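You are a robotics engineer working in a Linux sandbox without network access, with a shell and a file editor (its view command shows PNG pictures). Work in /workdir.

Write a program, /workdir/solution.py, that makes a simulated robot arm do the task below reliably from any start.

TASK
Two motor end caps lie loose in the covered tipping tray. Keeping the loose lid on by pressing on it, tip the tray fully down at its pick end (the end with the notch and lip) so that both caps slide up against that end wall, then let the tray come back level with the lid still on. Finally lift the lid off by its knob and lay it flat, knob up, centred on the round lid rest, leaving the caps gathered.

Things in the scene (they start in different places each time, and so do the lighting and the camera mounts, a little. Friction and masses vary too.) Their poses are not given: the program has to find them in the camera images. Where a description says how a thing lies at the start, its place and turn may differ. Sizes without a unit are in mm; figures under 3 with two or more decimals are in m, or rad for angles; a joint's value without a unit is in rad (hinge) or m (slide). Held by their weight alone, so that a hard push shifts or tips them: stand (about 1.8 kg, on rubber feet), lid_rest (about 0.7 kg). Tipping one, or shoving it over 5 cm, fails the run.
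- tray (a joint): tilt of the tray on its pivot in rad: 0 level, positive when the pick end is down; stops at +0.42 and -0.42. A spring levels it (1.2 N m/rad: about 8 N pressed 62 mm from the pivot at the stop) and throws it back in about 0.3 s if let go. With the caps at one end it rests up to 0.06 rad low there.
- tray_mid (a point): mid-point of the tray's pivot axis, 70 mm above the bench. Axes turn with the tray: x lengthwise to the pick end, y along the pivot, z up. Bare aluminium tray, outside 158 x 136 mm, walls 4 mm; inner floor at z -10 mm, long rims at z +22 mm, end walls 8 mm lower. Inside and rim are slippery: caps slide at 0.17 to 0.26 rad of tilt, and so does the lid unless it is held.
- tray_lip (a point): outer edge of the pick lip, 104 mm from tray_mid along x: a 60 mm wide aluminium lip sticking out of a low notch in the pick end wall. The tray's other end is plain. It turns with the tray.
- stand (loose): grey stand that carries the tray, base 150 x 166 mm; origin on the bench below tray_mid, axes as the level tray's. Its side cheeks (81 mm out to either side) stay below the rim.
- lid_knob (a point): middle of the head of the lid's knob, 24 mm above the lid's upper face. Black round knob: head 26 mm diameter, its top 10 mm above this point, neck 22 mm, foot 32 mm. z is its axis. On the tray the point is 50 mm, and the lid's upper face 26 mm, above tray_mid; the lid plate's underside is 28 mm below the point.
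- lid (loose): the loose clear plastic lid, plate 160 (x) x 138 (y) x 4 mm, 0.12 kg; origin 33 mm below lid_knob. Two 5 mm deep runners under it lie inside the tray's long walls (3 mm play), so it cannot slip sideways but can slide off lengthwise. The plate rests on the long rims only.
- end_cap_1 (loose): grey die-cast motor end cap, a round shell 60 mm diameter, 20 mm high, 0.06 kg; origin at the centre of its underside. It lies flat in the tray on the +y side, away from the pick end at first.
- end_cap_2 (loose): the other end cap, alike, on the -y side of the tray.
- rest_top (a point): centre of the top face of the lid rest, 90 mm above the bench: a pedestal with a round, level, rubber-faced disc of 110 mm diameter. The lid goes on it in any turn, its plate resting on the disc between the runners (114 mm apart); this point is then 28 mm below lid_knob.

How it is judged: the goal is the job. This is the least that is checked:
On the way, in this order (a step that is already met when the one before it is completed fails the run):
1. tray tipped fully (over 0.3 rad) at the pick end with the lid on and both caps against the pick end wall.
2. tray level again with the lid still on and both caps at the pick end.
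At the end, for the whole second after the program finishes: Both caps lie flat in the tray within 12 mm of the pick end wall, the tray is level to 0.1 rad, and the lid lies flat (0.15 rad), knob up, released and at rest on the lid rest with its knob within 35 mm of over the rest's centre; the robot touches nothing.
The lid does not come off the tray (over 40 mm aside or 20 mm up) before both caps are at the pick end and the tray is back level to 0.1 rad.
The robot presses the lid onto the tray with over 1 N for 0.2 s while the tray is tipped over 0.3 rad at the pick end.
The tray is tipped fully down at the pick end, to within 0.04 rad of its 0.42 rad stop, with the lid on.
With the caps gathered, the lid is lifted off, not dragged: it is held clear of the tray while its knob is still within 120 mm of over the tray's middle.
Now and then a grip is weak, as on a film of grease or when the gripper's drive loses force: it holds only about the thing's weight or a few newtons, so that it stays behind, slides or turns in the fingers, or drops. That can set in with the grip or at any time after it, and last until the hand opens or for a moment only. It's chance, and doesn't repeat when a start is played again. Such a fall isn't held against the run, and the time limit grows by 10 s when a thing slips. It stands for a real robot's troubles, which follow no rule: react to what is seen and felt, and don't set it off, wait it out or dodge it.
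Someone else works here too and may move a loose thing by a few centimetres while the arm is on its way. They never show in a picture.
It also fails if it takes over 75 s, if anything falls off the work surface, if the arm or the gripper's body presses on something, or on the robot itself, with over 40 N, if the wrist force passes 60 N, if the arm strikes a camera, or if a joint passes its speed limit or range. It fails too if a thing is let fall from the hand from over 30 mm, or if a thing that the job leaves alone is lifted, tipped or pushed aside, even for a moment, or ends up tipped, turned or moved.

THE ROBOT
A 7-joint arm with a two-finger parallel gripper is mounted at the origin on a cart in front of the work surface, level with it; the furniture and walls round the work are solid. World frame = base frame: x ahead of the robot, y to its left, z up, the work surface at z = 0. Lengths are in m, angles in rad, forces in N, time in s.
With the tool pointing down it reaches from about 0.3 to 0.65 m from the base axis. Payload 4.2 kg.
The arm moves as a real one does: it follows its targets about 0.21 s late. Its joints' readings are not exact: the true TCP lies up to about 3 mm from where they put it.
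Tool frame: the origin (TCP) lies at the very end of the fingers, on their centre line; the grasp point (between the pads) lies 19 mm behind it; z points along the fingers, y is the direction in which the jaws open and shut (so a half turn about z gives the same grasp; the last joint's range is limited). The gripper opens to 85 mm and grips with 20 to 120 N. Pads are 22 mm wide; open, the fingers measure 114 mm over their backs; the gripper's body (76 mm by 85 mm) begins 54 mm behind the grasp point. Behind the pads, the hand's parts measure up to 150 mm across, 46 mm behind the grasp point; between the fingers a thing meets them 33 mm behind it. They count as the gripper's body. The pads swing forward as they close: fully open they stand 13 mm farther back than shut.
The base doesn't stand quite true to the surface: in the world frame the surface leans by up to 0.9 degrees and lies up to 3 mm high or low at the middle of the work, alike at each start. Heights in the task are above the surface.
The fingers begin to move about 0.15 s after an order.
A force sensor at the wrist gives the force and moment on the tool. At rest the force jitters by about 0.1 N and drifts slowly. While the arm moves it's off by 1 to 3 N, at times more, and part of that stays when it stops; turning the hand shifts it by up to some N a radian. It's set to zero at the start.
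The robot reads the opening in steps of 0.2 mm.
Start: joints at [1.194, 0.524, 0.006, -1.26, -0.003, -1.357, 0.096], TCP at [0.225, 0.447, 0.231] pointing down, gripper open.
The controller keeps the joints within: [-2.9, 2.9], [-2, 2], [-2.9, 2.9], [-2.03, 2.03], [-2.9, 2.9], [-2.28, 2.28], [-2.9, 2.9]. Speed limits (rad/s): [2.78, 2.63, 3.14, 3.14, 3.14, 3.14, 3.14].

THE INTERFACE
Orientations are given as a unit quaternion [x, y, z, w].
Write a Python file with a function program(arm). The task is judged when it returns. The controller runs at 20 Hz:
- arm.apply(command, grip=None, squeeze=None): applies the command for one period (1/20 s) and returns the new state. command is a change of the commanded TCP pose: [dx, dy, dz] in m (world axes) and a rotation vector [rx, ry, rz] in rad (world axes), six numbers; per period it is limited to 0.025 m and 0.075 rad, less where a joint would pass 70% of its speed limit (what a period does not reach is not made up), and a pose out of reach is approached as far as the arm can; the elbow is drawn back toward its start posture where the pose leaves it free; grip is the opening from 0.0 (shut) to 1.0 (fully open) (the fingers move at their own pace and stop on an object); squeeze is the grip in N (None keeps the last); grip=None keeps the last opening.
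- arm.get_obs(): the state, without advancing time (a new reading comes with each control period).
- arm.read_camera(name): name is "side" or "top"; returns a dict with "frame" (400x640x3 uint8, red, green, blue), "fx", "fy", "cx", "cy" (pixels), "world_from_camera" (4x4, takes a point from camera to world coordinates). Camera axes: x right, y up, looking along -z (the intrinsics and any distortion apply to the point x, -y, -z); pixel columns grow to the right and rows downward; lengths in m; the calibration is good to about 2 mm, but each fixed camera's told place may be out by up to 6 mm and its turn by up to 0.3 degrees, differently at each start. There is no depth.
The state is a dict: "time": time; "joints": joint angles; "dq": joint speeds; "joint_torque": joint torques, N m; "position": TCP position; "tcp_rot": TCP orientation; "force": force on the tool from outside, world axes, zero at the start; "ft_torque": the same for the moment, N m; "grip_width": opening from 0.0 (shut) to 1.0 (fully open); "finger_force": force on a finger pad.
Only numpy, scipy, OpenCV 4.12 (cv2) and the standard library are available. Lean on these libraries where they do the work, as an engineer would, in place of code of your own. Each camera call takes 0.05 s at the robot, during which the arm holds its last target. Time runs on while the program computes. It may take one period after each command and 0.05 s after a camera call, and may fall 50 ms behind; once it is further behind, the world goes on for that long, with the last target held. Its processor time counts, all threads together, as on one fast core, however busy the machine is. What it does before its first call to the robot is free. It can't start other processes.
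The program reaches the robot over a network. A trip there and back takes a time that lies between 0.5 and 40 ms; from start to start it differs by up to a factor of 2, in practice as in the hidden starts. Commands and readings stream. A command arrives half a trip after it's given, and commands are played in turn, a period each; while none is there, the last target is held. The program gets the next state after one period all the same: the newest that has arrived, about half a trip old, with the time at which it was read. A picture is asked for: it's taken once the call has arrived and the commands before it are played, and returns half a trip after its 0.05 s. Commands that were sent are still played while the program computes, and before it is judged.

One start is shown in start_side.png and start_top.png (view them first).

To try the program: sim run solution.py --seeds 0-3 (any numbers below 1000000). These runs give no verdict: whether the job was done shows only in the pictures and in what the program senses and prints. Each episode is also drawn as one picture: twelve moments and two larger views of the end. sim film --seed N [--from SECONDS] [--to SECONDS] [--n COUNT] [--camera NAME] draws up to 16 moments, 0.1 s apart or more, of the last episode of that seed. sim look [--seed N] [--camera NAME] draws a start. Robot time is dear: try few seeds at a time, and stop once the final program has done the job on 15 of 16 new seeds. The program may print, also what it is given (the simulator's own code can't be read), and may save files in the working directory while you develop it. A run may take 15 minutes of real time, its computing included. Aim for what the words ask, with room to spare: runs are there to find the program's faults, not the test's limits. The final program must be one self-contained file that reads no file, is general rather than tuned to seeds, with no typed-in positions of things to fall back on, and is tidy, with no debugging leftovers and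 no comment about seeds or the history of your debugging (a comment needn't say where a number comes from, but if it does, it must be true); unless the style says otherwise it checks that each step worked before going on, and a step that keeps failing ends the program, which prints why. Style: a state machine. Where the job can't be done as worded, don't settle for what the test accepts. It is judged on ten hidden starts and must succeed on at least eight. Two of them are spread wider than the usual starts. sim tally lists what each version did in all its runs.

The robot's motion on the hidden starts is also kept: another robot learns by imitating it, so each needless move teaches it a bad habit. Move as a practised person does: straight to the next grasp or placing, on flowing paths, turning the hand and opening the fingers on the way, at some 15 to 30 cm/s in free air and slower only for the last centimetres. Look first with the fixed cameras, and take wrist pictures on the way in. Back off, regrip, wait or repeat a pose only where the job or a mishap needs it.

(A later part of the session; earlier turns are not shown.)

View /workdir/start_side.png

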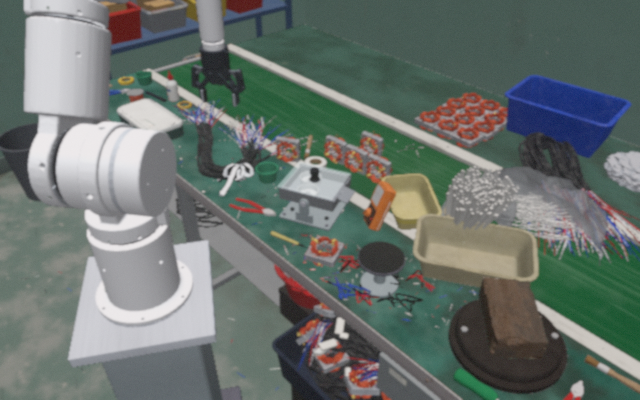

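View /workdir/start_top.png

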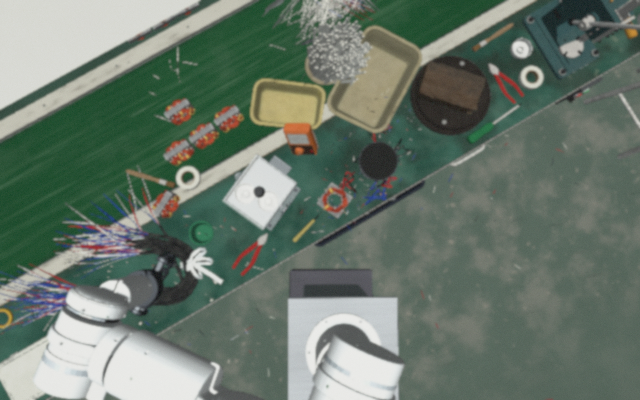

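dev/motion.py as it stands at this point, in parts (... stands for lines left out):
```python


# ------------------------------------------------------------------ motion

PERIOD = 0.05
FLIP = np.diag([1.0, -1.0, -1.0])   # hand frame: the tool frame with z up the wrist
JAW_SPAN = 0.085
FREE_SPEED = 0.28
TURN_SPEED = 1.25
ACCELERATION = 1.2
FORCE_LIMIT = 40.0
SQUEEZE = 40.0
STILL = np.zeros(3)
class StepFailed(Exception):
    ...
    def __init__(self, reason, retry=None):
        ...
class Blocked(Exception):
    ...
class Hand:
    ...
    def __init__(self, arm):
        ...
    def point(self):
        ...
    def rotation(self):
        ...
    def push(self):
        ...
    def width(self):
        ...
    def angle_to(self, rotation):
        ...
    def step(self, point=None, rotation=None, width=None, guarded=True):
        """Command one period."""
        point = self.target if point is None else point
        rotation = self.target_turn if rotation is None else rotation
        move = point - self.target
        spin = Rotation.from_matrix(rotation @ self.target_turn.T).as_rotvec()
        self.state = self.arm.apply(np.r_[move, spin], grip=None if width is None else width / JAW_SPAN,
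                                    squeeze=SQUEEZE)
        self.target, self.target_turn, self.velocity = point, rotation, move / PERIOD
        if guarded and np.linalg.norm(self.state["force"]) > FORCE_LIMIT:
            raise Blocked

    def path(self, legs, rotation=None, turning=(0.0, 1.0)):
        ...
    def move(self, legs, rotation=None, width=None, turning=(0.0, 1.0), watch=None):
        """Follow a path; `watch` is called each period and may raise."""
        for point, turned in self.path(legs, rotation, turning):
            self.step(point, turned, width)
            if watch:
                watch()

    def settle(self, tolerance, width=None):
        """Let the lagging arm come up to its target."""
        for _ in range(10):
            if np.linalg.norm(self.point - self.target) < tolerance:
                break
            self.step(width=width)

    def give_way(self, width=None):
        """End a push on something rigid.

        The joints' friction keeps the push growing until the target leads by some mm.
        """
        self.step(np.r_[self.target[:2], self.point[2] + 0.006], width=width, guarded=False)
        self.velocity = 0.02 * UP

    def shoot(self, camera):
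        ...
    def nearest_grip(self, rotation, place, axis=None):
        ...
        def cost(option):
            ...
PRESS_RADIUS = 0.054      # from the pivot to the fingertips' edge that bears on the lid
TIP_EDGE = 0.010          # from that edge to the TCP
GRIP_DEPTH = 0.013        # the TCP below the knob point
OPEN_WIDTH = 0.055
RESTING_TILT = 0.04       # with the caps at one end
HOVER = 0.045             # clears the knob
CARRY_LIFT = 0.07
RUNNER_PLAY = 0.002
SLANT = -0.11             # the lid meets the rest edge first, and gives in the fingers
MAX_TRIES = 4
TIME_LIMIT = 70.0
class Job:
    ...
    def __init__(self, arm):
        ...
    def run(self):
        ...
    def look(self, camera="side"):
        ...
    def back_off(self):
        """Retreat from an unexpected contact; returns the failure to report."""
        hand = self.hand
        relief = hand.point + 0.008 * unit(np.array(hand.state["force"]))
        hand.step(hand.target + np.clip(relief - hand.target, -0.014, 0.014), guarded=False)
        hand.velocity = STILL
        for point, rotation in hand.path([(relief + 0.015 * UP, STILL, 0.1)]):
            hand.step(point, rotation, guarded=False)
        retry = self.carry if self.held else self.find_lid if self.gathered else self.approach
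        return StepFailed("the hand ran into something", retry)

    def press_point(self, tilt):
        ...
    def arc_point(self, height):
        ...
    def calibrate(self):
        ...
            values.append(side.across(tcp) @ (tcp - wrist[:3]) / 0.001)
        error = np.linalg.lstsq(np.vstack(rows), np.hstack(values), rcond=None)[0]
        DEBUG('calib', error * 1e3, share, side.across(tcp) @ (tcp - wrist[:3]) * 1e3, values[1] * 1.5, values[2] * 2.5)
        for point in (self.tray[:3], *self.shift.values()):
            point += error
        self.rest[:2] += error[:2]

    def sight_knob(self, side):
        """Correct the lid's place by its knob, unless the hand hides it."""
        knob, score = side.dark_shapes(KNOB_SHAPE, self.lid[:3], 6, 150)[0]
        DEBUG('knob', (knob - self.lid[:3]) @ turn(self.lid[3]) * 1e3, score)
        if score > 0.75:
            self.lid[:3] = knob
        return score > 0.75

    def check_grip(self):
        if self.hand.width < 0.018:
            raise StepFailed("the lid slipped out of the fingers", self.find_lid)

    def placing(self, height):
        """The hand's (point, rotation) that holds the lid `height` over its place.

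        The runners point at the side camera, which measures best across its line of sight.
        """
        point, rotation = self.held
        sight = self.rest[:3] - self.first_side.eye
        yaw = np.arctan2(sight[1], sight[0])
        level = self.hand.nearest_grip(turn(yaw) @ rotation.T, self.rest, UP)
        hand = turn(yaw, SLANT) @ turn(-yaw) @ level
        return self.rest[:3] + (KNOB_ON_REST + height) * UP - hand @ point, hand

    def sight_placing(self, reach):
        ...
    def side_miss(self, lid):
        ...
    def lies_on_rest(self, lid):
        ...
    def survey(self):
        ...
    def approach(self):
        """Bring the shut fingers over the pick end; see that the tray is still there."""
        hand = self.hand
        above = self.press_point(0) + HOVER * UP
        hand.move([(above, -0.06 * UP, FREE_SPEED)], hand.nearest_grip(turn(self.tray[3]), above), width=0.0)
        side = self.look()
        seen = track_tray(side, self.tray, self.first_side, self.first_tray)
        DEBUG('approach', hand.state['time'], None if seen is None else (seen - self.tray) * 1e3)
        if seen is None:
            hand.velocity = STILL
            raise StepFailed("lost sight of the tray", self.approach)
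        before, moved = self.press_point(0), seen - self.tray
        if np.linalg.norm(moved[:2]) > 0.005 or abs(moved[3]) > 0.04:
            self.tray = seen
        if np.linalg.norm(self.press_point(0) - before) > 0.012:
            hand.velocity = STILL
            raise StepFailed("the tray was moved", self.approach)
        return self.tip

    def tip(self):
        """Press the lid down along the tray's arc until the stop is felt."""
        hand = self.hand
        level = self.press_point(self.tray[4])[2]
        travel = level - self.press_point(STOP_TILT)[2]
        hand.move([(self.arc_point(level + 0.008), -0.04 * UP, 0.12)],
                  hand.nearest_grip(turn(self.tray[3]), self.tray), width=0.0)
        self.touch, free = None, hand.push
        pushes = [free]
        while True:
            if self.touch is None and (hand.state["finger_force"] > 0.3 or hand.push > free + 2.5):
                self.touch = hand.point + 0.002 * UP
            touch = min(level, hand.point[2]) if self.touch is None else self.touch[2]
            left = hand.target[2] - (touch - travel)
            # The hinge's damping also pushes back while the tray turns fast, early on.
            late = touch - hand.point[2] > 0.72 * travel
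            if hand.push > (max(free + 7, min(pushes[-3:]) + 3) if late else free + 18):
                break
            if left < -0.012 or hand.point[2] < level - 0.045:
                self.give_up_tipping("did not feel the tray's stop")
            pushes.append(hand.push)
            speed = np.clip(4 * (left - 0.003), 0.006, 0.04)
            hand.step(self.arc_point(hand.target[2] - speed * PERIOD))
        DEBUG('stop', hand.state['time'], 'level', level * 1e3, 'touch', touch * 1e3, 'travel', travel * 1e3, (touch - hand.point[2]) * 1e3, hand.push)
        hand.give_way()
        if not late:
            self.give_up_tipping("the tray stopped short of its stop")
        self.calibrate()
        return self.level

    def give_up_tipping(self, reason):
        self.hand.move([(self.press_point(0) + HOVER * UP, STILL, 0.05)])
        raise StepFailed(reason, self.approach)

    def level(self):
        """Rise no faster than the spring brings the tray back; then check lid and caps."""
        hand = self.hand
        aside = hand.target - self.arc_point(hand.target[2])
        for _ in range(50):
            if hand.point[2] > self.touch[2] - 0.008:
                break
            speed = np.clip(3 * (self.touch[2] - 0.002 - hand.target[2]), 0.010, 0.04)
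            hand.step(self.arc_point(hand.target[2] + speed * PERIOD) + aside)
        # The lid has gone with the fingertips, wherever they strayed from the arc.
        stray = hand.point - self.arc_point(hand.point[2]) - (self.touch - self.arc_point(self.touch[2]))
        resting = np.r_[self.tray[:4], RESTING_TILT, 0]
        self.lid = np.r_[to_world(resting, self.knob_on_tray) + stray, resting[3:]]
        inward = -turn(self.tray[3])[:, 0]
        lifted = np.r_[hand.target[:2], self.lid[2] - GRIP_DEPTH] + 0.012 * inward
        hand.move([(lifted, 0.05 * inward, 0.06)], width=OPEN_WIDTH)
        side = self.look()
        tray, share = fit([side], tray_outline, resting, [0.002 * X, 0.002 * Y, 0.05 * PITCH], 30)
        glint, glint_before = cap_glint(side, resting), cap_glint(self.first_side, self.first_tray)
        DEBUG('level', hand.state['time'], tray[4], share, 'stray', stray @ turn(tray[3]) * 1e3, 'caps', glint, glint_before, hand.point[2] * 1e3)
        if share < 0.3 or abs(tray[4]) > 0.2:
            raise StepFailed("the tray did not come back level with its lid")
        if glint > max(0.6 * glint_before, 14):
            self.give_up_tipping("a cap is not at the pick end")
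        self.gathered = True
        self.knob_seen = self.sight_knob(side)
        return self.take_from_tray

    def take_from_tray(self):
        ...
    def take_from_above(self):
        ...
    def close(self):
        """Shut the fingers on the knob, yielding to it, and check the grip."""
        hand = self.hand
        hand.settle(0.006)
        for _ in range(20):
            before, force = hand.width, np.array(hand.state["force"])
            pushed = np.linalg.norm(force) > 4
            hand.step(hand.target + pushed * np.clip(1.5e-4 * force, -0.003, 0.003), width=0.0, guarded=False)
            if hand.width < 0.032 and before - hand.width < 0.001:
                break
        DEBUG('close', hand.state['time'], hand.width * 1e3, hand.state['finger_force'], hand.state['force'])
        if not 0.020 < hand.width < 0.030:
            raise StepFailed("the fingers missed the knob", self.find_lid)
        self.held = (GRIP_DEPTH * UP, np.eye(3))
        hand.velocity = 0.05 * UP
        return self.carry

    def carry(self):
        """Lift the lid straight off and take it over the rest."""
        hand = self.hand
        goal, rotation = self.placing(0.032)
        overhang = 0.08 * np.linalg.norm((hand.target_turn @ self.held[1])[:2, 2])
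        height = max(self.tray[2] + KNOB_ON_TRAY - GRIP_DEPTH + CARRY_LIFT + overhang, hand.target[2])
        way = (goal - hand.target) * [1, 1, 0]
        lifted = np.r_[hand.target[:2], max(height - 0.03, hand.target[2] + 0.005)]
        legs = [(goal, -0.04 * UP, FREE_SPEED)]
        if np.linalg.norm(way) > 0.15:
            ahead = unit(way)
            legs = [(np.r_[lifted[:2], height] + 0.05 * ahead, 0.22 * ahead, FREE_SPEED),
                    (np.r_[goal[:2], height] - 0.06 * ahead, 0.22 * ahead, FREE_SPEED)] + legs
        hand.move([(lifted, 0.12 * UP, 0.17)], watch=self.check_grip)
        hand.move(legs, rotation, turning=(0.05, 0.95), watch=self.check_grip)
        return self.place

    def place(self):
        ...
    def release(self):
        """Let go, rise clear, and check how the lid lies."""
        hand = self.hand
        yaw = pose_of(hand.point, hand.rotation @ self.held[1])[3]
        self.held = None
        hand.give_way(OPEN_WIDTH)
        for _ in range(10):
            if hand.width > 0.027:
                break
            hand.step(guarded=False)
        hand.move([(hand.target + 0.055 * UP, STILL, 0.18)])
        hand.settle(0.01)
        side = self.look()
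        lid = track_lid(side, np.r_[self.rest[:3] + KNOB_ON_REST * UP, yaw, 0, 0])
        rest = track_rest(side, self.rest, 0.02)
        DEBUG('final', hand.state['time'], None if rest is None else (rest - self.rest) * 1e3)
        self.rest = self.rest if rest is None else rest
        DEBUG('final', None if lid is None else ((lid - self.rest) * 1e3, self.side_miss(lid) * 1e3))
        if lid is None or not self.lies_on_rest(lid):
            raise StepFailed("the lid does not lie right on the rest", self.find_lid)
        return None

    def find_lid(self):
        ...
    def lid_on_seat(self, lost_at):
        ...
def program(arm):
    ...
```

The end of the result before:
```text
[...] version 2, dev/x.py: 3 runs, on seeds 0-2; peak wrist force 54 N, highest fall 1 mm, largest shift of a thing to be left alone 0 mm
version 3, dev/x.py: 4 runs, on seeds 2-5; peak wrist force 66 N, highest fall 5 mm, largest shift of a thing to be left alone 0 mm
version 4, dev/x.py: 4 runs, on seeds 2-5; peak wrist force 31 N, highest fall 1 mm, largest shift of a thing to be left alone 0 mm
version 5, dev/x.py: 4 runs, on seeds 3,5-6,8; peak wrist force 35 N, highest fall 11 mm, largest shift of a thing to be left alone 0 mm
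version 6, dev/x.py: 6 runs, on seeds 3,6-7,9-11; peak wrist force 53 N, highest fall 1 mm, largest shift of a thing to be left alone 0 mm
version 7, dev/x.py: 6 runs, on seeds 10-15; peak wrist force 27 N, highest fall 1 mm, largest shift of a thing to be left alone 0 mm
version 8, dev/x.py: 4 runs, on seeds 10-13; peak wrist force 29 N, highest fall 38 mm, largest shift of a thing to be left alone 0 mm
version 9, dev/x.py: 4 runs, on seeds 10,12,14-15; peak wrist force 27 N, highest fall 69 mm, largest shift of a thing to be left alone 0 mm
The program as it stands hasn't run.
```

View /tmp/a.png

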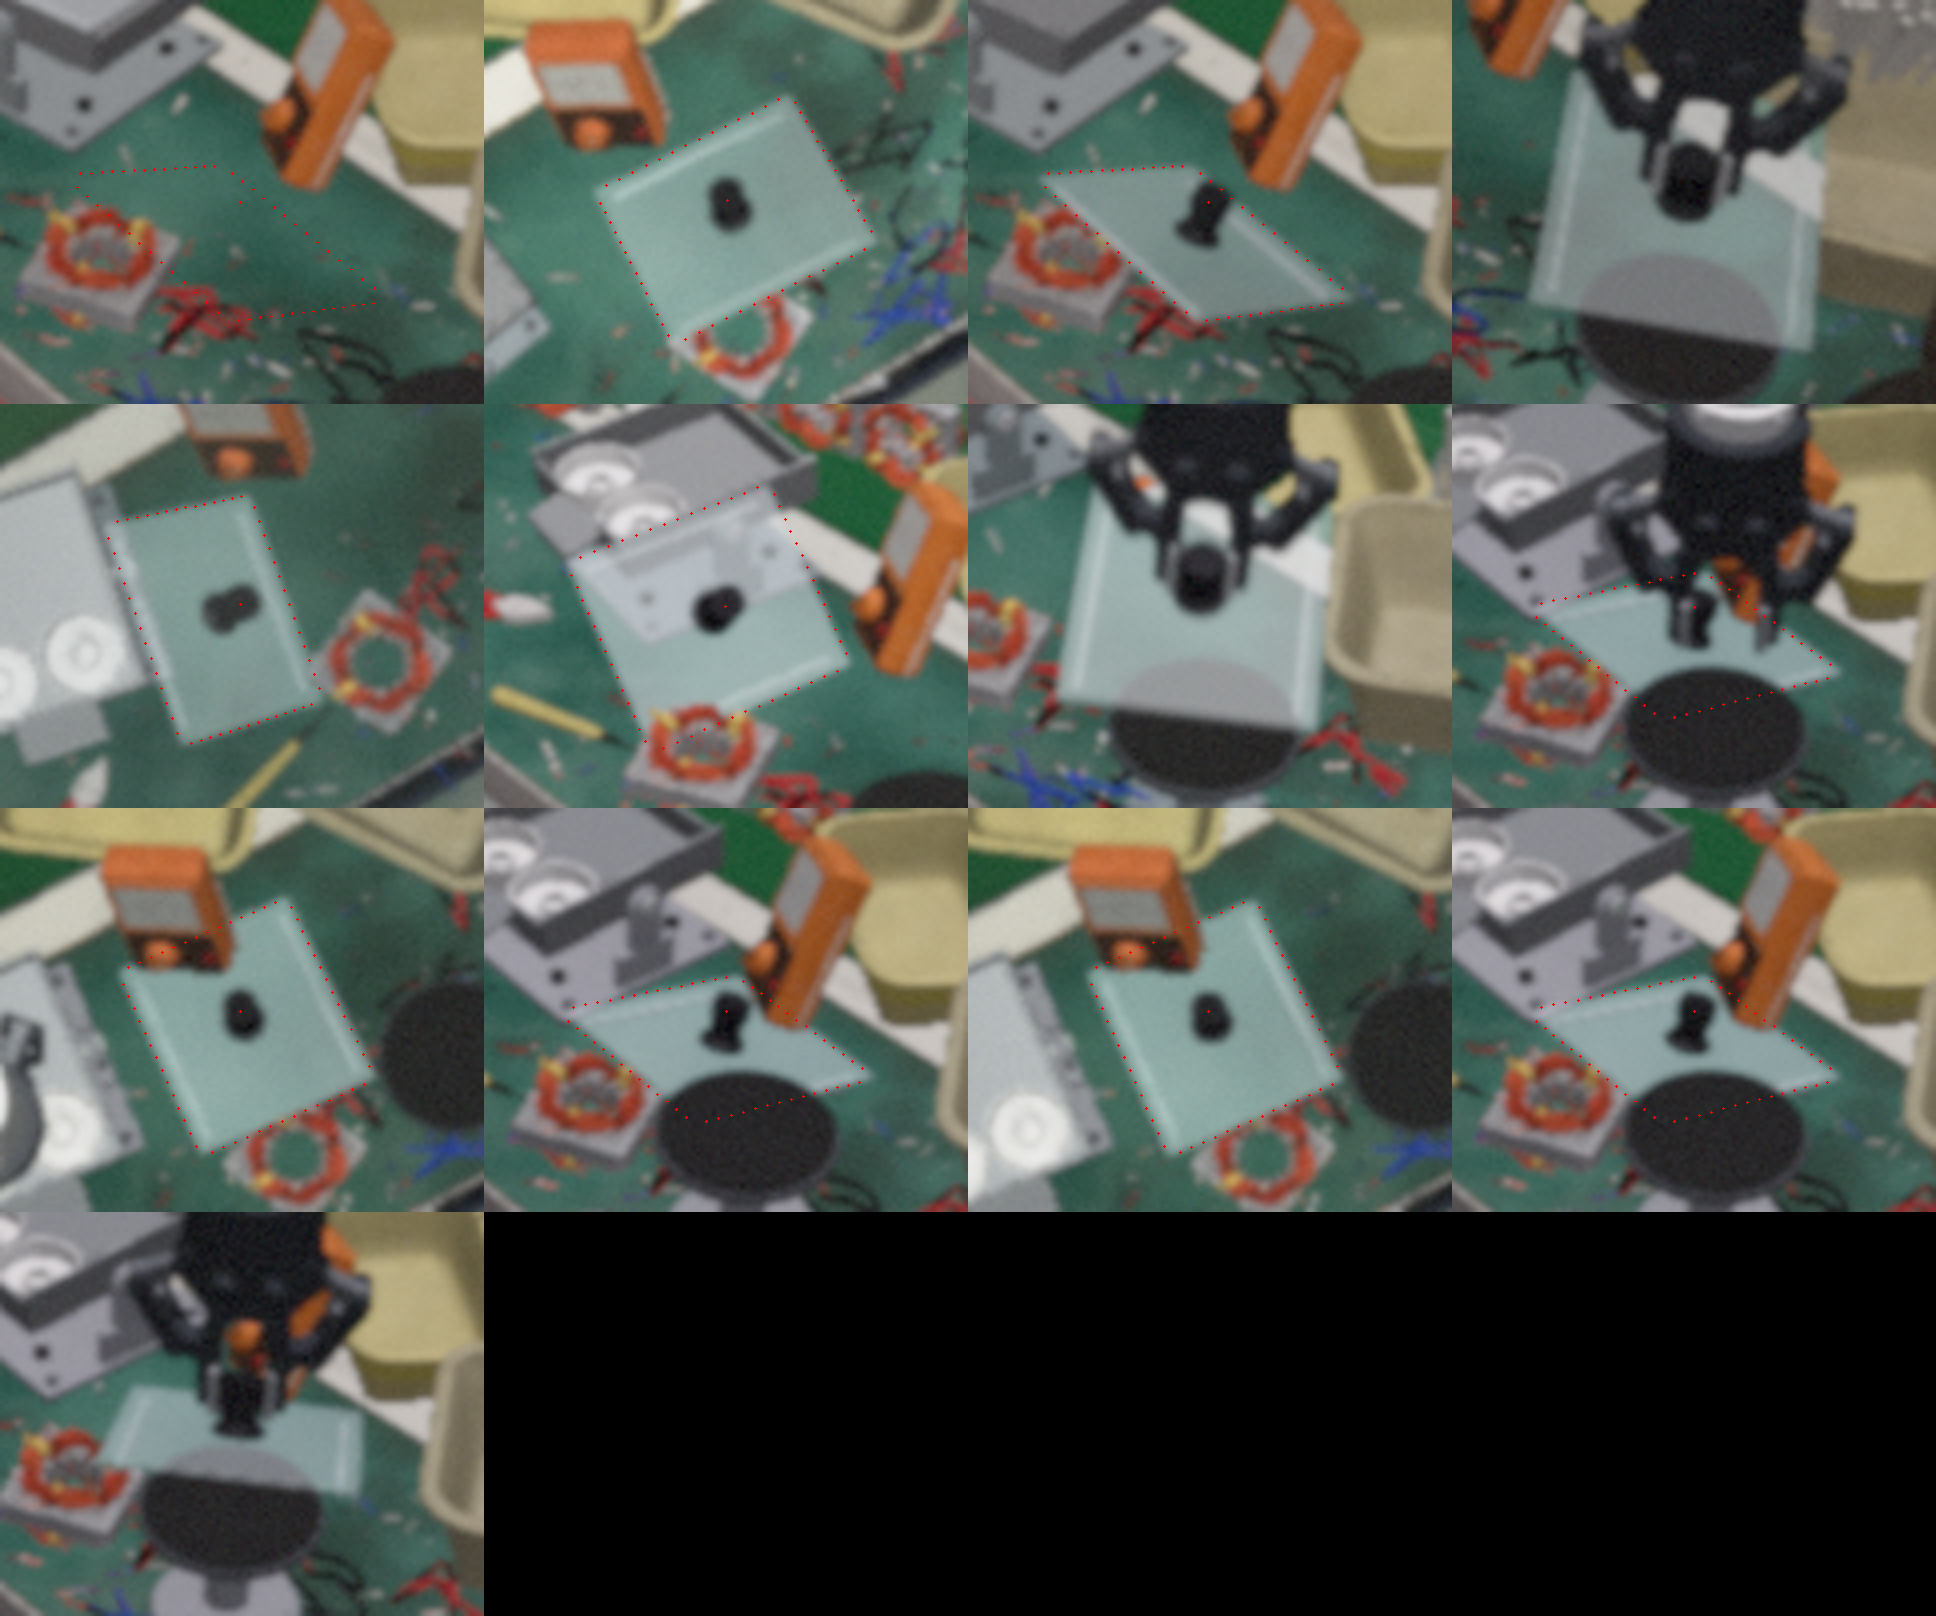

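```bash
cd /workdir; python3 - <<'E'
import sys;sys.path.insert(0,'dev')
import pickle,glob,numpy as np
for f,t in(('20743578',8.6),('20739924',7.7),('20879934',8.9),('21038783',8.5),('21210392',8.4)):
    log,pics=pickle.load(open(glob.glob(f'data/old/r_{f}*')[0],'rb'));r=[p for p in pics if p[3]=='approach'][0][5]['rest']
    p=min(log,key=lambda l:abs(l[2]['time']-t))[2]['position'];print(np.linalg.norm((p-r[:3])[:2]).round(3),p[2].round(3))
E
python3 - <<'E'
s=open('/workdir/dev/motion.py').read()
def rep(a,b,new):
    global s
    i=s.index(a);j=s.index(b,i) if b else len(s);s=s[:i]+new+s[j:]
s=s.replace('''        move = point - self.target
''','''        move = point - self.target
        move = move * min(1.0, MAX_STEP / max(np.linalg.norm(move), 1e-9))
''').replace("= point, rotation, move / PERIOD","= self.target + move, rotation, move / PERIOD").replace("PERIOD = 0.05\n","PERIOD = 0.05\nMAX_STEP = 0.022\n")
s=s.replace("hand.step(hand.target + np.clip(relief - hand.target, -0.014, 0.014), guarded=False)","hand.step(relief, guarded=False)")
rep("        side = self.look()\n        seen = track_tray","        return self.tip",'''        self.check_tray_in_place()
''')
s=s.replace('''    def sight_knob(''','''    def check_tray_in_place(self):
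        """Follow the tray if someone has moved it; after a large move, approach it anew."""
        seen = track_tray(self.look(), self.tray, self.first_side, self.first_tray)
        DEBUG('approach', self.hand.state['time'], None if seen is None else (seen - self.tray) * 1e3)
        before = self.press_point(0)
        if seen is not None and (np.abs(seen - self.tray)[:4] > [0.005, 0.005, 1, 0.04]).any():
            self.tray = seen
        if seen is None or np.linalg.norm(self.press_point(0) - before) > 0.012:
            self.give_up_tipping("lost sight of the tray" if seen is None else "the tray was moved")

    def give_up_tipping(self, reason):
        """Rise clear of the knob, slowly enough for a tipped tray to follow."""
        hand = self.hand
        clear = self.press_point(0)[2] + HOVER
        hand.velocity = STILL
        if hand.target[2] < clear - 0.005:
            hand.move([(np.r_[hand.target[:2], clear], STILL, 0.04 if hand.push > 3 else 0.15)])
        raise StepFailed(reason, self.approach)

    def sight_knob(''')
i=s.rindex("    def give_up_tipping");j=s.index("    def level(");s=s[:i]+s[j:]
s=s.replace('''        self.touch, free = None''','''        self.check_tray_in_place()
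        self.touch, free = None''')
s=s.replace("self.arc_point(level + 0.008)","self.arc_point(level + 0.010)")
s=s.replace('''        hand.velocity = 0.05 * UP
        return self.carry
''','''        return self.lift

    def lift(self):
        """Lift the lid straight off, high enough for a slanting one's low edge too."""
        hand = self.hand

        def watch():
            self.check_grip()
            if hand.state["finger_force"] < 0.4 * SQUEEZE:
                raise StepFailed("the grip went weak", self.set_back)

        overhang = 0.08 * np.linalg.norm(hand.target_turn[:2, 2])
        height = max(self.carry_height() - 0.03 + overhang, hand.target[2] + 0.03)
        hand.velocity = 0.05 * UP
        hand.move([(np.r_[hand.target[:2], height], 0.12 * UP, 0.17)], watch=watch)
        return self.carry

    def set_back(self):
        """Lower a weakly held lid to where it lay, and open the fingers for a new grip."""
        hand = self.hand
        seat = to_world(self.lid, -GRIP_DEPTH * UP)
        hand.step(np.r_[hand.target[:2], min(hand.point[2] + 0.010, hand.target[2])])
        free = hand.push
        while hand.target[2] > seat[2] and hand.push < free + 4:
            hand.step(hand.target - 0.010 * PERIOD * UP)
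            self.check_grip()
        self.held = None
        hand.give_way(OPEN_WIDTH)
        hand.wait_for_width(0.04)
        if np.linalg.norm(hand.point - seat) > 0.012:
            return self.find_lid
        hand.move([(seat, STILL, 0.05)])
        return self.close
''')
rep('''        """Lift the lid straight off and take''',"        return self.place",'''        """Take the lid over the clutter to just above the rest, turning it on the way."""
        hand = self.hand
        goal, rotation = self.placing(0.032)
        way = (goal - hand.target) * [1, 1, 0]
        legs = [(goal, -0.04 * UP, FREE_SPEED)]
        if np.linalg.norm(way) > 0.15:
            ahead, height = unit(way), max(self.carry_height(), hand.target[2] + 0.015)
            legs = [(np.r_[hand.target[:2], height] + 0.05 * ahead, 0.22 * ahead, FREE_SPEED),
                    (np.r_[goal[:2], self.carry_height()] - 0.06 * ahead, 0.22 * ahead, FREE_SPEED)] + legs
        hand.move(legs, rotation, turning=(0.05, 0.95), watch=self.check_grip)
''')
s=s.replace('''    def placing(''','''    def carry_height(self):
        return self.tray[2] + KNOB_ON_TRAY - GRIP_DEPTH + CARRY_LIFT

    def placing(''')
s=s.replace('''        for _ in range(10):
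            if hand.width > 0.027:
                break
            hand.step(guarded=False)
''','''        hand.wait_for_width(0.027)
''')
s=s.replace('''    def give_way(''','''    def wait_for_width(self, width):
        """Hold still until the opening fingers are `width` apart."""
        for _ in range(15):
            if self.width > width:
                break
            self.step(guarded=False)

    def give_way(''')
s=s.replace("def settle(self, tolerance, width=None)","def settle(self, tolerance)").replace("            self.step(width=width)\n","            self.step()\n")
open('/workdir/dev/motion.py','w').write(s)
E
sed -n '/^class Job/,$p' dev/motion.py
```

```text
0.122 0.163
0.26 0.164
0.079 0.166
0.103 0.167
0.211 0.165
class Job:
    """The state machine: each state is a method that returns the next state."""

    def __init__(self, arm):
        self.arm = arm
        self.hand = Hand(arm)
        self.shift = {"top": np.zeros(3), "side": np.zeros(3)}
        self.tray = self.rest = self.lid = None     # poses
        self.knob_on_tray = None                    # in the frame of the tray as first seen
        self.first_side = self.first_tray = None    # the first side view, and the tray in it
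        self.touch = None                           # the TCP where the fingertips met the lid
        self.held = None                            # the lid's (point, rotation) in the hand's frame
        self.gathered = self.knob_seen = False

    def run(self):
        state, failures = self.survey, {}
        while state:
            try:
                try:
                    state = state()
                except Blocked:
                    raise self.back_off() from None
            except StepFailed as failure:
                name = state.__name__
                failures[name] = failures.get(name, 0) + 1
                if not failure.retry or failures[name] >= MAX_TRIES or self.hand.state["time"] > TIME_LIMIT:
                    print(f"Stopped in {name}: {failure}")
                    return
                print(f"{name}: {failure}; going on with {failure.retry.__name__}")
                state = failure.retry
        print("Done: the tray was tipped to its stop and the lid lies on its rest.")

    # Helpers

    def look(self, camera="side"):
        return View(self.hand.shoot(camera)[0], self.shift[camera])

    def back_off(self):
        """Retreat from an unexpected contact; returns the failure to report."""
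        hand = self.hand
        relief = hand.point + 0.008 * unit(np.array(hand.state["force"]))
        hand.step(relief, guarded=False)
        hand.velocity = STILL
        for point, rotation in hand.path([(relief + 0.015 * UP, STILL, 0.1)]):
            hand.step(point, rotation, guarded=False)
        retry = self.carry if self.held else self.find_lid if self.gathered else self.approach
        return StepFailed("the hand ran into something", retry)

    def press_point(self, tilt):
        """Where the TCP is when the fingertips hold the tray at `tilt`."""
        edge = to_world(np.r_[self.tray[:4], tilt, 0], [PRESS_RADIUS, 0, LID_FACE])
        return edge + TIP_EDGE * turn(self.tray[3])[:, 0]

    def arc_point(self, height):
        """The point at `height` on the way the fingertips go while they tip the tray."""
        arc = np.array([self.press_point(tilt) for tilt in np.linspace(0.7, -0.04, 12)])
        return np.r_[[np.interp(height, arc[:, 2], arc[:, i]) for i in (0, 1)], height]

    def calibrate(self):
        """With the tray held at its stop, bring the scene into line with the arm's readings.

        The wrist in the picture gives two directions and the two contacts the third.
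        """
        shot, tcp, _ = self.hand.shoot("side")
        side = View(shot, self.shift["side"])
        normal = turn(self.tray[3], STOP_TILT)[:, 2]
        rows = [np.eye(3) / 0.004, normal / 0.0015, UP / 0.0025]
        values = [np.zeros(3), normal @ (tcp - self.press_point(STOP_TILT)) / 0.0015,
                  (self.touch[2] - self.press_point(self.tray[4])[2]) / 0.0025]
        pale = side.mixed([0.3, 0.4, 0.3], white=130)
        wrist, _ = pale.sweep(wrist_outline, [np.r_[tcp, 0, 0, 0]], 0.02, 70)
        wrist, share = fit([pale], wrist_outline, wrist, [0.01 * X, 0.01 * Y], 30)
        if share > 0.6:
            rows.append(side.across(tcp) / 0.001)
            values.append(side.across(tcp) @ (tcp - wrist[:3]) / 0.001)
        error = np.linalg.lstsq(np.vstack(rows), np.hstack(values), rcond=None)[0]
        DEBUG('calib', error * 1e3, share, side.across(tcp) @ (tcp - wrist[:3]) * 1e3, values[1] * 1.5, values[2] * 2.5)
        for point in (self.tray[:3], *self.shift.values()):
            point += error
        self.rest[:2] += error[:2]

    def check_tray_in_place(self):
        """Follow the tray if someone has moved it; after a large move, approach it anew."""
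        seen = track_tray(self.look(), self.tray, self.first_side, self.first_tray)
        DEBUG('approach', self.hand.state['time'], None if seen is None else (seen - self.tray) * 1e3)
        before = self.press_point(0)
        if seen is not None and (np.abs(seen - self.tray)[:4] > [0.005, 0.005, 1, 0.04]).any():
            self.tray = seen
        if seen is None or np.linalg.norm(self.press_point(0) - before) > 0.012:
            self.give_up_tipping("lost sight of the tray" if seen is None else "the tray was moved")

    def give_up_tipping(self, reason):
        """Rise clear of the knob, slowly enough for a tipped tray to follow."""
        hand = self.hand
        clear = self.press_point(0)[2] + HOVER
        hand.velocity = STILL
        if hand.target[2] < clear - 0.005:
            hand.move([(np.r_[hand.target[:2], clear], STILL, 0.04 if hand.push > 3 else 0.15)])
        raise StepFailed(reason, self.approach)

    def sight_knob(self, side):
        """Correct the lid's place by its knob, unless the hand hides it."""
        knob, score = side.dark_shapes(KNOB_SHAPE, self.lid[:3], 6, 150)[0]
        DEBUG('knob', (knob - self.lid[:3]) @ turn(self.lid[3]) * 1e3, score)
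        if score > 0.75:
            self.lid[:3] = knob
        return score > 0.75

    def check_grip(self):
        if self.hand.width < 0.018:
            raise StepFailed("the lid slipped out of the fingers", self.find_lid)

    def carry_height(self):
        return self.tray[2] + KNOB_ON_TRAY - GRIP_DEPTH + CARRY_LIFT

    def placing(self, height):
        """The hand's (point, rotation) that holds the lid `height` over its place.

        The runners point at the side camera, which measures best across its line of sight.
        """
        point, rotation = self.held
        sight = self.rest[:3] - self.first_side.eye
        yaw = np.arctan2(sight[1], sight[0])
        level = self.hand.nearest_grip(turn(yaw) @ rotation.T, self.rest, UP)
        hand = turn(yaw, SLANT) @ turn(-yaw) @ level
        return self.rest[:3] + (KNOB_ON_REST + height) * UP - hand @ point, hand

    def sight_placing(self, reach):
        """Update the rest's place and the lid's seat in the hand from one picture."""
        shot, tcp, rotation = self.hand.shoot("side")
        side = View(shot, self.shift["side"])
        rest = track_rest(side, self.rest, reach)
        expected = pose_of(tcp + GRIP_DEPTH * rotation[:, 2], rotation @ self.held[1])
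        lid = track_lid(side, expected)
        DEBUG('sight', self.hand.state['time'], None if rest is None else (rest - self.rest)[:2] * 1e3, None if lid is None else (lid - expected) * 1e3)
        self.check_grip()
        if rest is None or lid is None:
            raise StepFailed("cannot see the lid and its rest", self.carry)
        # A lid that seems much nearer the camera than the fingers has slid down in them.
        sight = unit(lid[:3] - side.eye)
        nearer = (expected - lid)[:2] @ sight[:2] / (sight[:2] @ sight[:2])
        lid[:3] += max(nearer - 0.006, 0) * sight
        self.rest = rest
        self.held = ((lid[:3] - tcp) @ rotation, rotation.T @ turn(*lid[3:]))

    def side_miss(self, lid):
        """How far the disc is off the middle between the lid's runners."""
        return abs((lid[:3] - self.rest[:3]) @ turn(lid[3])[:, 1])

    def lies_on_rest(self, lid):
        return (self.side_miss(lid) < 1.5 * RUNNER_PLAY and np.abs(lid[4:]).max() < 0.1
                and np.linalg.norm(lid[:3] - self.rest[:3] - KNOB_ON_REST * UP) < 0.015)

    # States

    def survey(self):
        """Find the tray and the rest, and make the two cameras agree on the knob."""
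        top, side = self.look("top"), self.look("side")
        found = find_tray(top)
        if found is None:
            raise StepFailed("cannot find the tray and its lip", self.survey)
        tray, from_top = found
        from_side, score = side.dark_shapes(KNOB_SHAPE, from_top, 12, 150)[0]
        rest = find_rest(top, side)
        if score < 0.55 or rest is None:
            raise StepFailed("cannot find the knob and the rest in both pictures", self.survey)
        across = side.across(from_side)[0]
        gap = from_side - from_top
        knob = from_top + 0.25 * gap + 0.25 * across * (across @ gap)
        tray[:3] += knob - from_top
        tray[4] = -RESTING_TILT / 2
        side.eye += knob - from_side
        self.tray, self.first_tray, self.first_side = tray, tray.copy(), side
        self.shift = {"top": knob - from_top, "side": knob - from_side}
        self.rest = rest + np.r_[knob - from_side, 0, 0, 0]
        self.knob_on_tray = (knob - self.tray[:3]) @ turn(*self.tray[3:])
        DEBUG('survey', self.tray * 1e3, score, self.rest * 1e3, self.knob_on_tray * 1e3)
        return self.approach

    def approach(self):
        """Bring the shut fingers over the pick end; see that the tray is still there."""
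        hand = self.hand
        above = self.press_point(0) + HOVER * UP
        hand.move([(above, -0.06 * UP, FREE_SPEED)], hand.nearest_grip(turn(self.tray[3]), above), width=0.0)
        self.check_tray_in_place()
        return self.tip

    def tip(self):
        """Press the lid down along the tray's arc until the stop is felt."""
        hand = self.hand
        level = self.press_point(self.tray[4])[2]
        travel = level - self.press_point(STOP_TILT)[2]
        hand.move([(self.arc_point(level + 0.010), -0.04 * UP, 0.12)],
                  hand.nearest_grip(turn(self.tray[3]), self.tray), width=0.0)
        self.check_tray_in_place()
        self.touch, free = None, hand.push
        pushes = [free]
        while True:
            if self.touch is None and (hand.state["finger_force"] > 0.3 or hand.push > free + 2.5):
                self.touch = hand.point + 0.002 * UP
            touch = min(level, hand.point[2]) if self.touch is None else self.touch[2]
            left = hand.target[2] - (touch - travel)
            # The hinge's damping also pushes back while the tray turns fast, early on.
            late = touch - hand.point[2] > 0.72 * travel
            if hand.push > (max(free + 7, min(pushes[-3:]) + 3) if late else free + 18):
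                break
            if left < -0.012 or hand.point[2] < level - 0.045:
                self.give_up_tipping("did not feel the tray's stop")
            pushes.append(hand.push)
            speed = np.clip(4 * (left - 0.003), 0.006, 0.04)
            hand.step(self.arc_point(hand.target[2] - speed * PERIOD))
        DEBUG('stop', hand.state['time'], 'level', level * 1e3, 'touch', touch * 1e3, 'travel', travel * 1e3, (touch - hand.point[2]) * 1e3, hand.push)
        hand.give_way()
        if not late:
            self.give_up_tipping("the tray stopped short of its stop")
        self.calibrate()
        return self.level

    def level(self):
        """Rise no faster than the spring brings the tray back; then check lid and caps."""
        hand = self.hand
        aside = hand.target - self.arc_point(hand.target[2])
        for _ in range(50):
            if hand.point[2] > self.touch[2] - 0.008:
                break
            speed = np.clip(3 * (self.touch[2] - 0.002 - hand.target[2]), 0.010, 0.04)
            hand.step(self.arc_point(hand.target[2] + speed * PERIOD) + aside)
        # The lid has gone with the fingertips, wherever they strayed from the arc.
        stray = hand.point - self.arc_point(hand.point[2]) - (self.touch - self.arc_point(self.touch[2]))
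        resting = np.r_[self.tray[:4], RESTING_TILT, 0]
        self.lid = np.r_[to_world(resting, self.knob_on_tray) + stray, resting[3:]]
        inward = -turn(self.tray[3])[:, 0]
        lifted = np.r_[hand.target[:2], self.lid[2] - GRIP_DEPTH] + 0.012 * inward
        hand.move([(lifted, 0.05 * inward, 0.06)], width=OPEN_WIDTH)
        side = self.look()
        tray, share = fit([side], tray_outline, resting, [0.002 * X, 0.002 * Y, 0.05 * PITCH], 30)
        glint, glint_before = cap_glint(side, resting), cap_glint(self.first_side, self.first_tray)
        DEBUG('level', hand.state['time'], tray[4], share, 'stray', stray @ turn(tray[3]) * 1e3, 'caps', glint, glint_before, hand.point[2] * 1e3)
        if share < 0.3 or abs(tray[4]) > 0.2:
            raise StepFailed("the tray did not come back level with its lid")
        if glint > max(0.6 * glint_before, 14):
            self.give_up_tipping("a cap is not at the pick end")
        self.gathered = True
        self.knob_seen = self.sight_knob(side)
        return self.take_from_tray

    def take_from_tray(self):
        """Slide the open fingers along the lid to either side of the knob."""
        hand = self.hand
        rotation = hand.nearest_grip(turn(*self.lid[3:]), self.lid)
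        hand.move([(self.lid[:3] - GRIP_DEPTH * UP, STILL, 0.15)], rotation)
        if not self.knob_seen and self.sight_knob(self.look()):
            hand.move([(self.lid[:3] - GRIP_DEPTH * UP, STILL, 0.1)])
        return self.close

    def take_from_above(self):
        """Come down on the knob along its axis."""
        hand = self.hand
        axis = turn(*self.lid[3:])[:, 2]
        goal = self.lid[:3] - GRIP_DEPTH * axis
        rotation = hand.nearest_grip(turn(*self.lid[3:]), goal)
        above = goal + HOVER * axis
        legs = [(above, -0.08 * axis, FREE_SPEED)]
        if np.linalg.norm((above - hand.target)[:2]) > 0.05:
            clear = np.r_[above[:2], max(above[2] + 0.02, self.tray[2] + 0.09)]
            legs.insert(0, (clear, -0.1 * UP, FREE_SPEED))
        hand.move(legs, rotation, OPEN_WIDTH, turning=(0.0, 0.85))
        hand.move([(goal, STILL, 0.08)])
        return self.close

    def close(self):
        """Shut the fingers on the knob, yielding to it, and check the grip."""
        hand = self.hand
        hand.settle(0.006)
        for _ in range(20):
            before, force = hand.width, np.array(hand.state["force"])
            pushed = np.linalg.norm(force) > 4
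            hand.step(hand.target + pushed * np.clip(1.5e-4 * force, -0.003, 0.003), width=0.0, guarded=False)
            if hand.width < 0.032 and before - hand.width < 0.001:
                break
        DEBUG('close', hand.state['time'], hand.width * 1e3, hand.state['finger_force'], hand.state['force'])
        if not 0.020 < hand.width < 0.030:
            raise StepFailed("the fingers missed the knob", self.find_lid)
        self.held = (GRIP_DEPTH * UP, np.eye(3))
        return self.lift

    def lift(self):
        """Lift the lid straight off, high enough for a slanting one's low edge too."""
        hand = self.hand

        def watch():
            self.check_grip()
            if hand.state["finger_force"] < 0.4 * SQUEEZE:
                raise StepFailed("the grip went weak", self.set_back)

        overhang = 0.08 * np.linalg.norm(hand.target_turn[:2, 2])
        height = max(self.carry_height() - 0.03 + overhang, hand.target[2] + 0.03)
        hand.velocity = 0.05 * UP
        hand.move([(np.r_[hand.target[:2], height], 0.12 * UP, 0.17)], watch=watch)
        return self.carry

    def set_back(self):
        """Lower a weakly held lid to where it lay, and open the fingers for a new grip."""
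        hand = self.hand
        seat = to_world(self.lid, -GRIP_DEPTH * UP)
        hand.step(np.r_[hand.target[:2], min(hand.point[2] + 0.010, hand.target[2])])
        free = hand.push
        while hand.target[2] > seat[2] and hand.push < free + 4:
            hand.step(hand.target - 0.010 * PERIOD * UP)
            self.check_grip()
        self.held = None
        hand.give_way(OPEN_WIDTH)
        hand.wait_for_width(0.04)
        if np.linalg.norm(hand.point - seat) > 0.012:
            return self.find_lid
        hand.move([(seat, STILL, 0.05)])
        return self.close

    def carry(self):
        """Take the lid over the clutter to just above the rest, turning it on the way."""
        hand = self.hand
        goal, rotation = self.placing(0.032)
        way = (goal - hand.target) * [1, 1, 0]
        legs = [(goal, -0.04 * UP, FREE_SPEED)]
        if np.linalg.norm(way) > 0.15:
            ahead, height = unit(way), max(self.carry_height(), hand.target[2] + 0.015)
            legs = [(np.r_[hand.target[:2], height] + 0.05 * ahead, 0.22 * ahead, FREE_SPEED),
                    (np.r_[goal[:2], self.carry_height()] - 0.06 * ahead, 0.22 * ahead, FREE_SPEED)] + legs
        hand.move(legs, rotation, turning=(0.05, 0.95), watch=self.check_grip)
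        return self.place

    def place(self):
        """Steer the runners to either side of the disc and lower the lid until it bears."""
        hand = self.hand
        for _ in range(3):
            before = self.rest
            self.sight_placing(0.06)
            goal, rotation = self.placing(0.028)
            turned = hand.angle_to(rotation) > 0.15
            if turned or np.linalg.norm(self.rest - before) > 0.012:
                hand.move([(goal, -0.03 * UP, 0.15)], rotation, watch=self.check_grip)
            if not turned:
                break
        goal, rotation = self.placing(0.019)
        hand.move([(goal, -0.02 * UP, 0.07)], rotation, watch=self.check_grip)
        for _ in range(3):
            hand.step(hand.target - 0.012 * PERIOD * UP)
        self.sight_placing(0.02)
        # Only the sideways miss is steered out now: a larger move would shake the hand's height.
        goal, rotation = self.placing(0.0)
        sideways = self.first_side.across(goal)[0]
        miss = goal - hand.target
        if hand.angle_to(rotation) > 0.15 or abs(miss @ sideways) > 0.008 or np.linalg.norm(miss[:2]) > 0.018:
            raise StepFailed("the lid or the rest shifted", self.carry)
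        pushes = [hand.push]
        while hand.push < np.median(pushes[:8]) + 1.8:
            if hand.target[2] < goal[2] - 0.022:
                raise StepFailed("did not feel the rest under the lid", self.carry)
            steer = np.clip(0.4 * (goal - hand.target) @ sideways, -0.0006, 0.0006)
            hand.step(hand.target + steer * sideways - 0.009 * PERIOD * UP)
            self.check_grip()
            pushes.append(hand.push)
        DEBUG('contact', hand.state['time'], (hand.point - goal) * 1e3, hand.point[2] * 1e3, np.array(pushes[-8:]))
        return self.release

    def release(self):
        """Let go, rise clear, and check how the lid lies."""
        hand = self.hand
        yaw = pose_of(hand.point, hand.rotation @ self.held[1])[3]
        self.held = None
        hand.give_way(OPEN_WIDTH)
        hand.wait_for_width(0.027)
        hand.move([(hand.target + 0.055 * UP, STILL, 0.18)])
        hand.settle(0.01)
        side = self.look()
        lid = track_lid(side, np.r_[self.rest[:3] + KNOB_ON_REST * UP, yaw, 0, 0])
        rest = track_rest(side, self.rest, 0.02)
        DEBUG('final', hand.state['time'], None if rest is None else (rest - self.rest) * 1e3)
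        self.rest = self.rest if rest is None else rest
        DEBUG('final', None if lid is None else ((lid - self.rest) * 1e3, self.side_miss(lid) * 1e3))
        if lid is None or not self.lies_on_rest(lid):
            raise StepFailed("the lid does not lie right on the rest", self.find_lid)
        return None

    def find_lid(self):
        """After a slip or a miss: open the hand and see where the lid is now."""
        hand = self.hand
        self.held = None
        lost_at = hand.point
        self.lid = self.lid_on_seat(lost_at)
        if self.lid is None:
            bearing = np.arctan2(lost_at[1], lost_at[0]) + 0.6
            aside = 0.48 * ring([bearing])[0] + 0.22 * UP
            up = np.r_[hand.target[:2] + 0.1 * hand.velocity[:2], max(hand.target[2] + 0.01, 0.17)]
            upright = hand.nearest_grip(turn(pose_of(lost_at, hand.target_turn)[3]), aside)
            hand.move([(up, 0.08 * UP, 0.2)], width=OPEN_WIDTH)
            hand.move([(aside, STILL, FREE_SPEED)], upright)
            for _ in range(3):
                top, side = self.look("top"), self.look("side")
                self.lid = find_fallen_lid(top, side, lost_at)
                if self.lid is not None:
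                    break
            else:
                raise StepFailed("cannot find the lid lying knob up")
            rest = track_rest(side, self.rest, 0.06)
            self.rest = self.rest if rest is None else rest
        DEBUG('found', hand.state['time'], self.lid * 1e3)
        return None if self.lies_on_rest(self.lid) else self.take_from_above

    def lid_on_seat(self, lost_at):
        """If the lid was lost over the tray or the rest, look for it lying flat there."""
        hand = self.hand
        on_tray = np.r_[to_world(self.tray, self.knob_on_tray), self.tray[3], RESTING_TILT, 0]
        on_rest = np.r_[self.rest[:3] + KNOB_ON_REST * UP, pose_of(lost_at, hand.rotation)[3], 0, 0]
        for seat in (on_tray, on_rest):
            if np.linalg.norm((lost_at - seat[:3])[:2]) < 0.04:
                hand.move([(seat[:3] + HOVER * UP, STILL, 0.15)], width=OPEN_WIDTH)
                hand.settle(0.01)
                side = self.look()
                knob, score = side.dark_shapes(KNOB_SHAPE, seat[:3], 8, 150)[0]
                DEBUG('seat', (knob - seat[:3]) * 1e3, score)
                if score > 0.75 and np.linalg.norm(knob - seat[:3]) < 0.02:
                    found = np.r_[knob, seat[3:]]
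                    return found if seat is on_tray else track_lid(side, found)
        return None


def program(arm):
    Job(arm).run()
```

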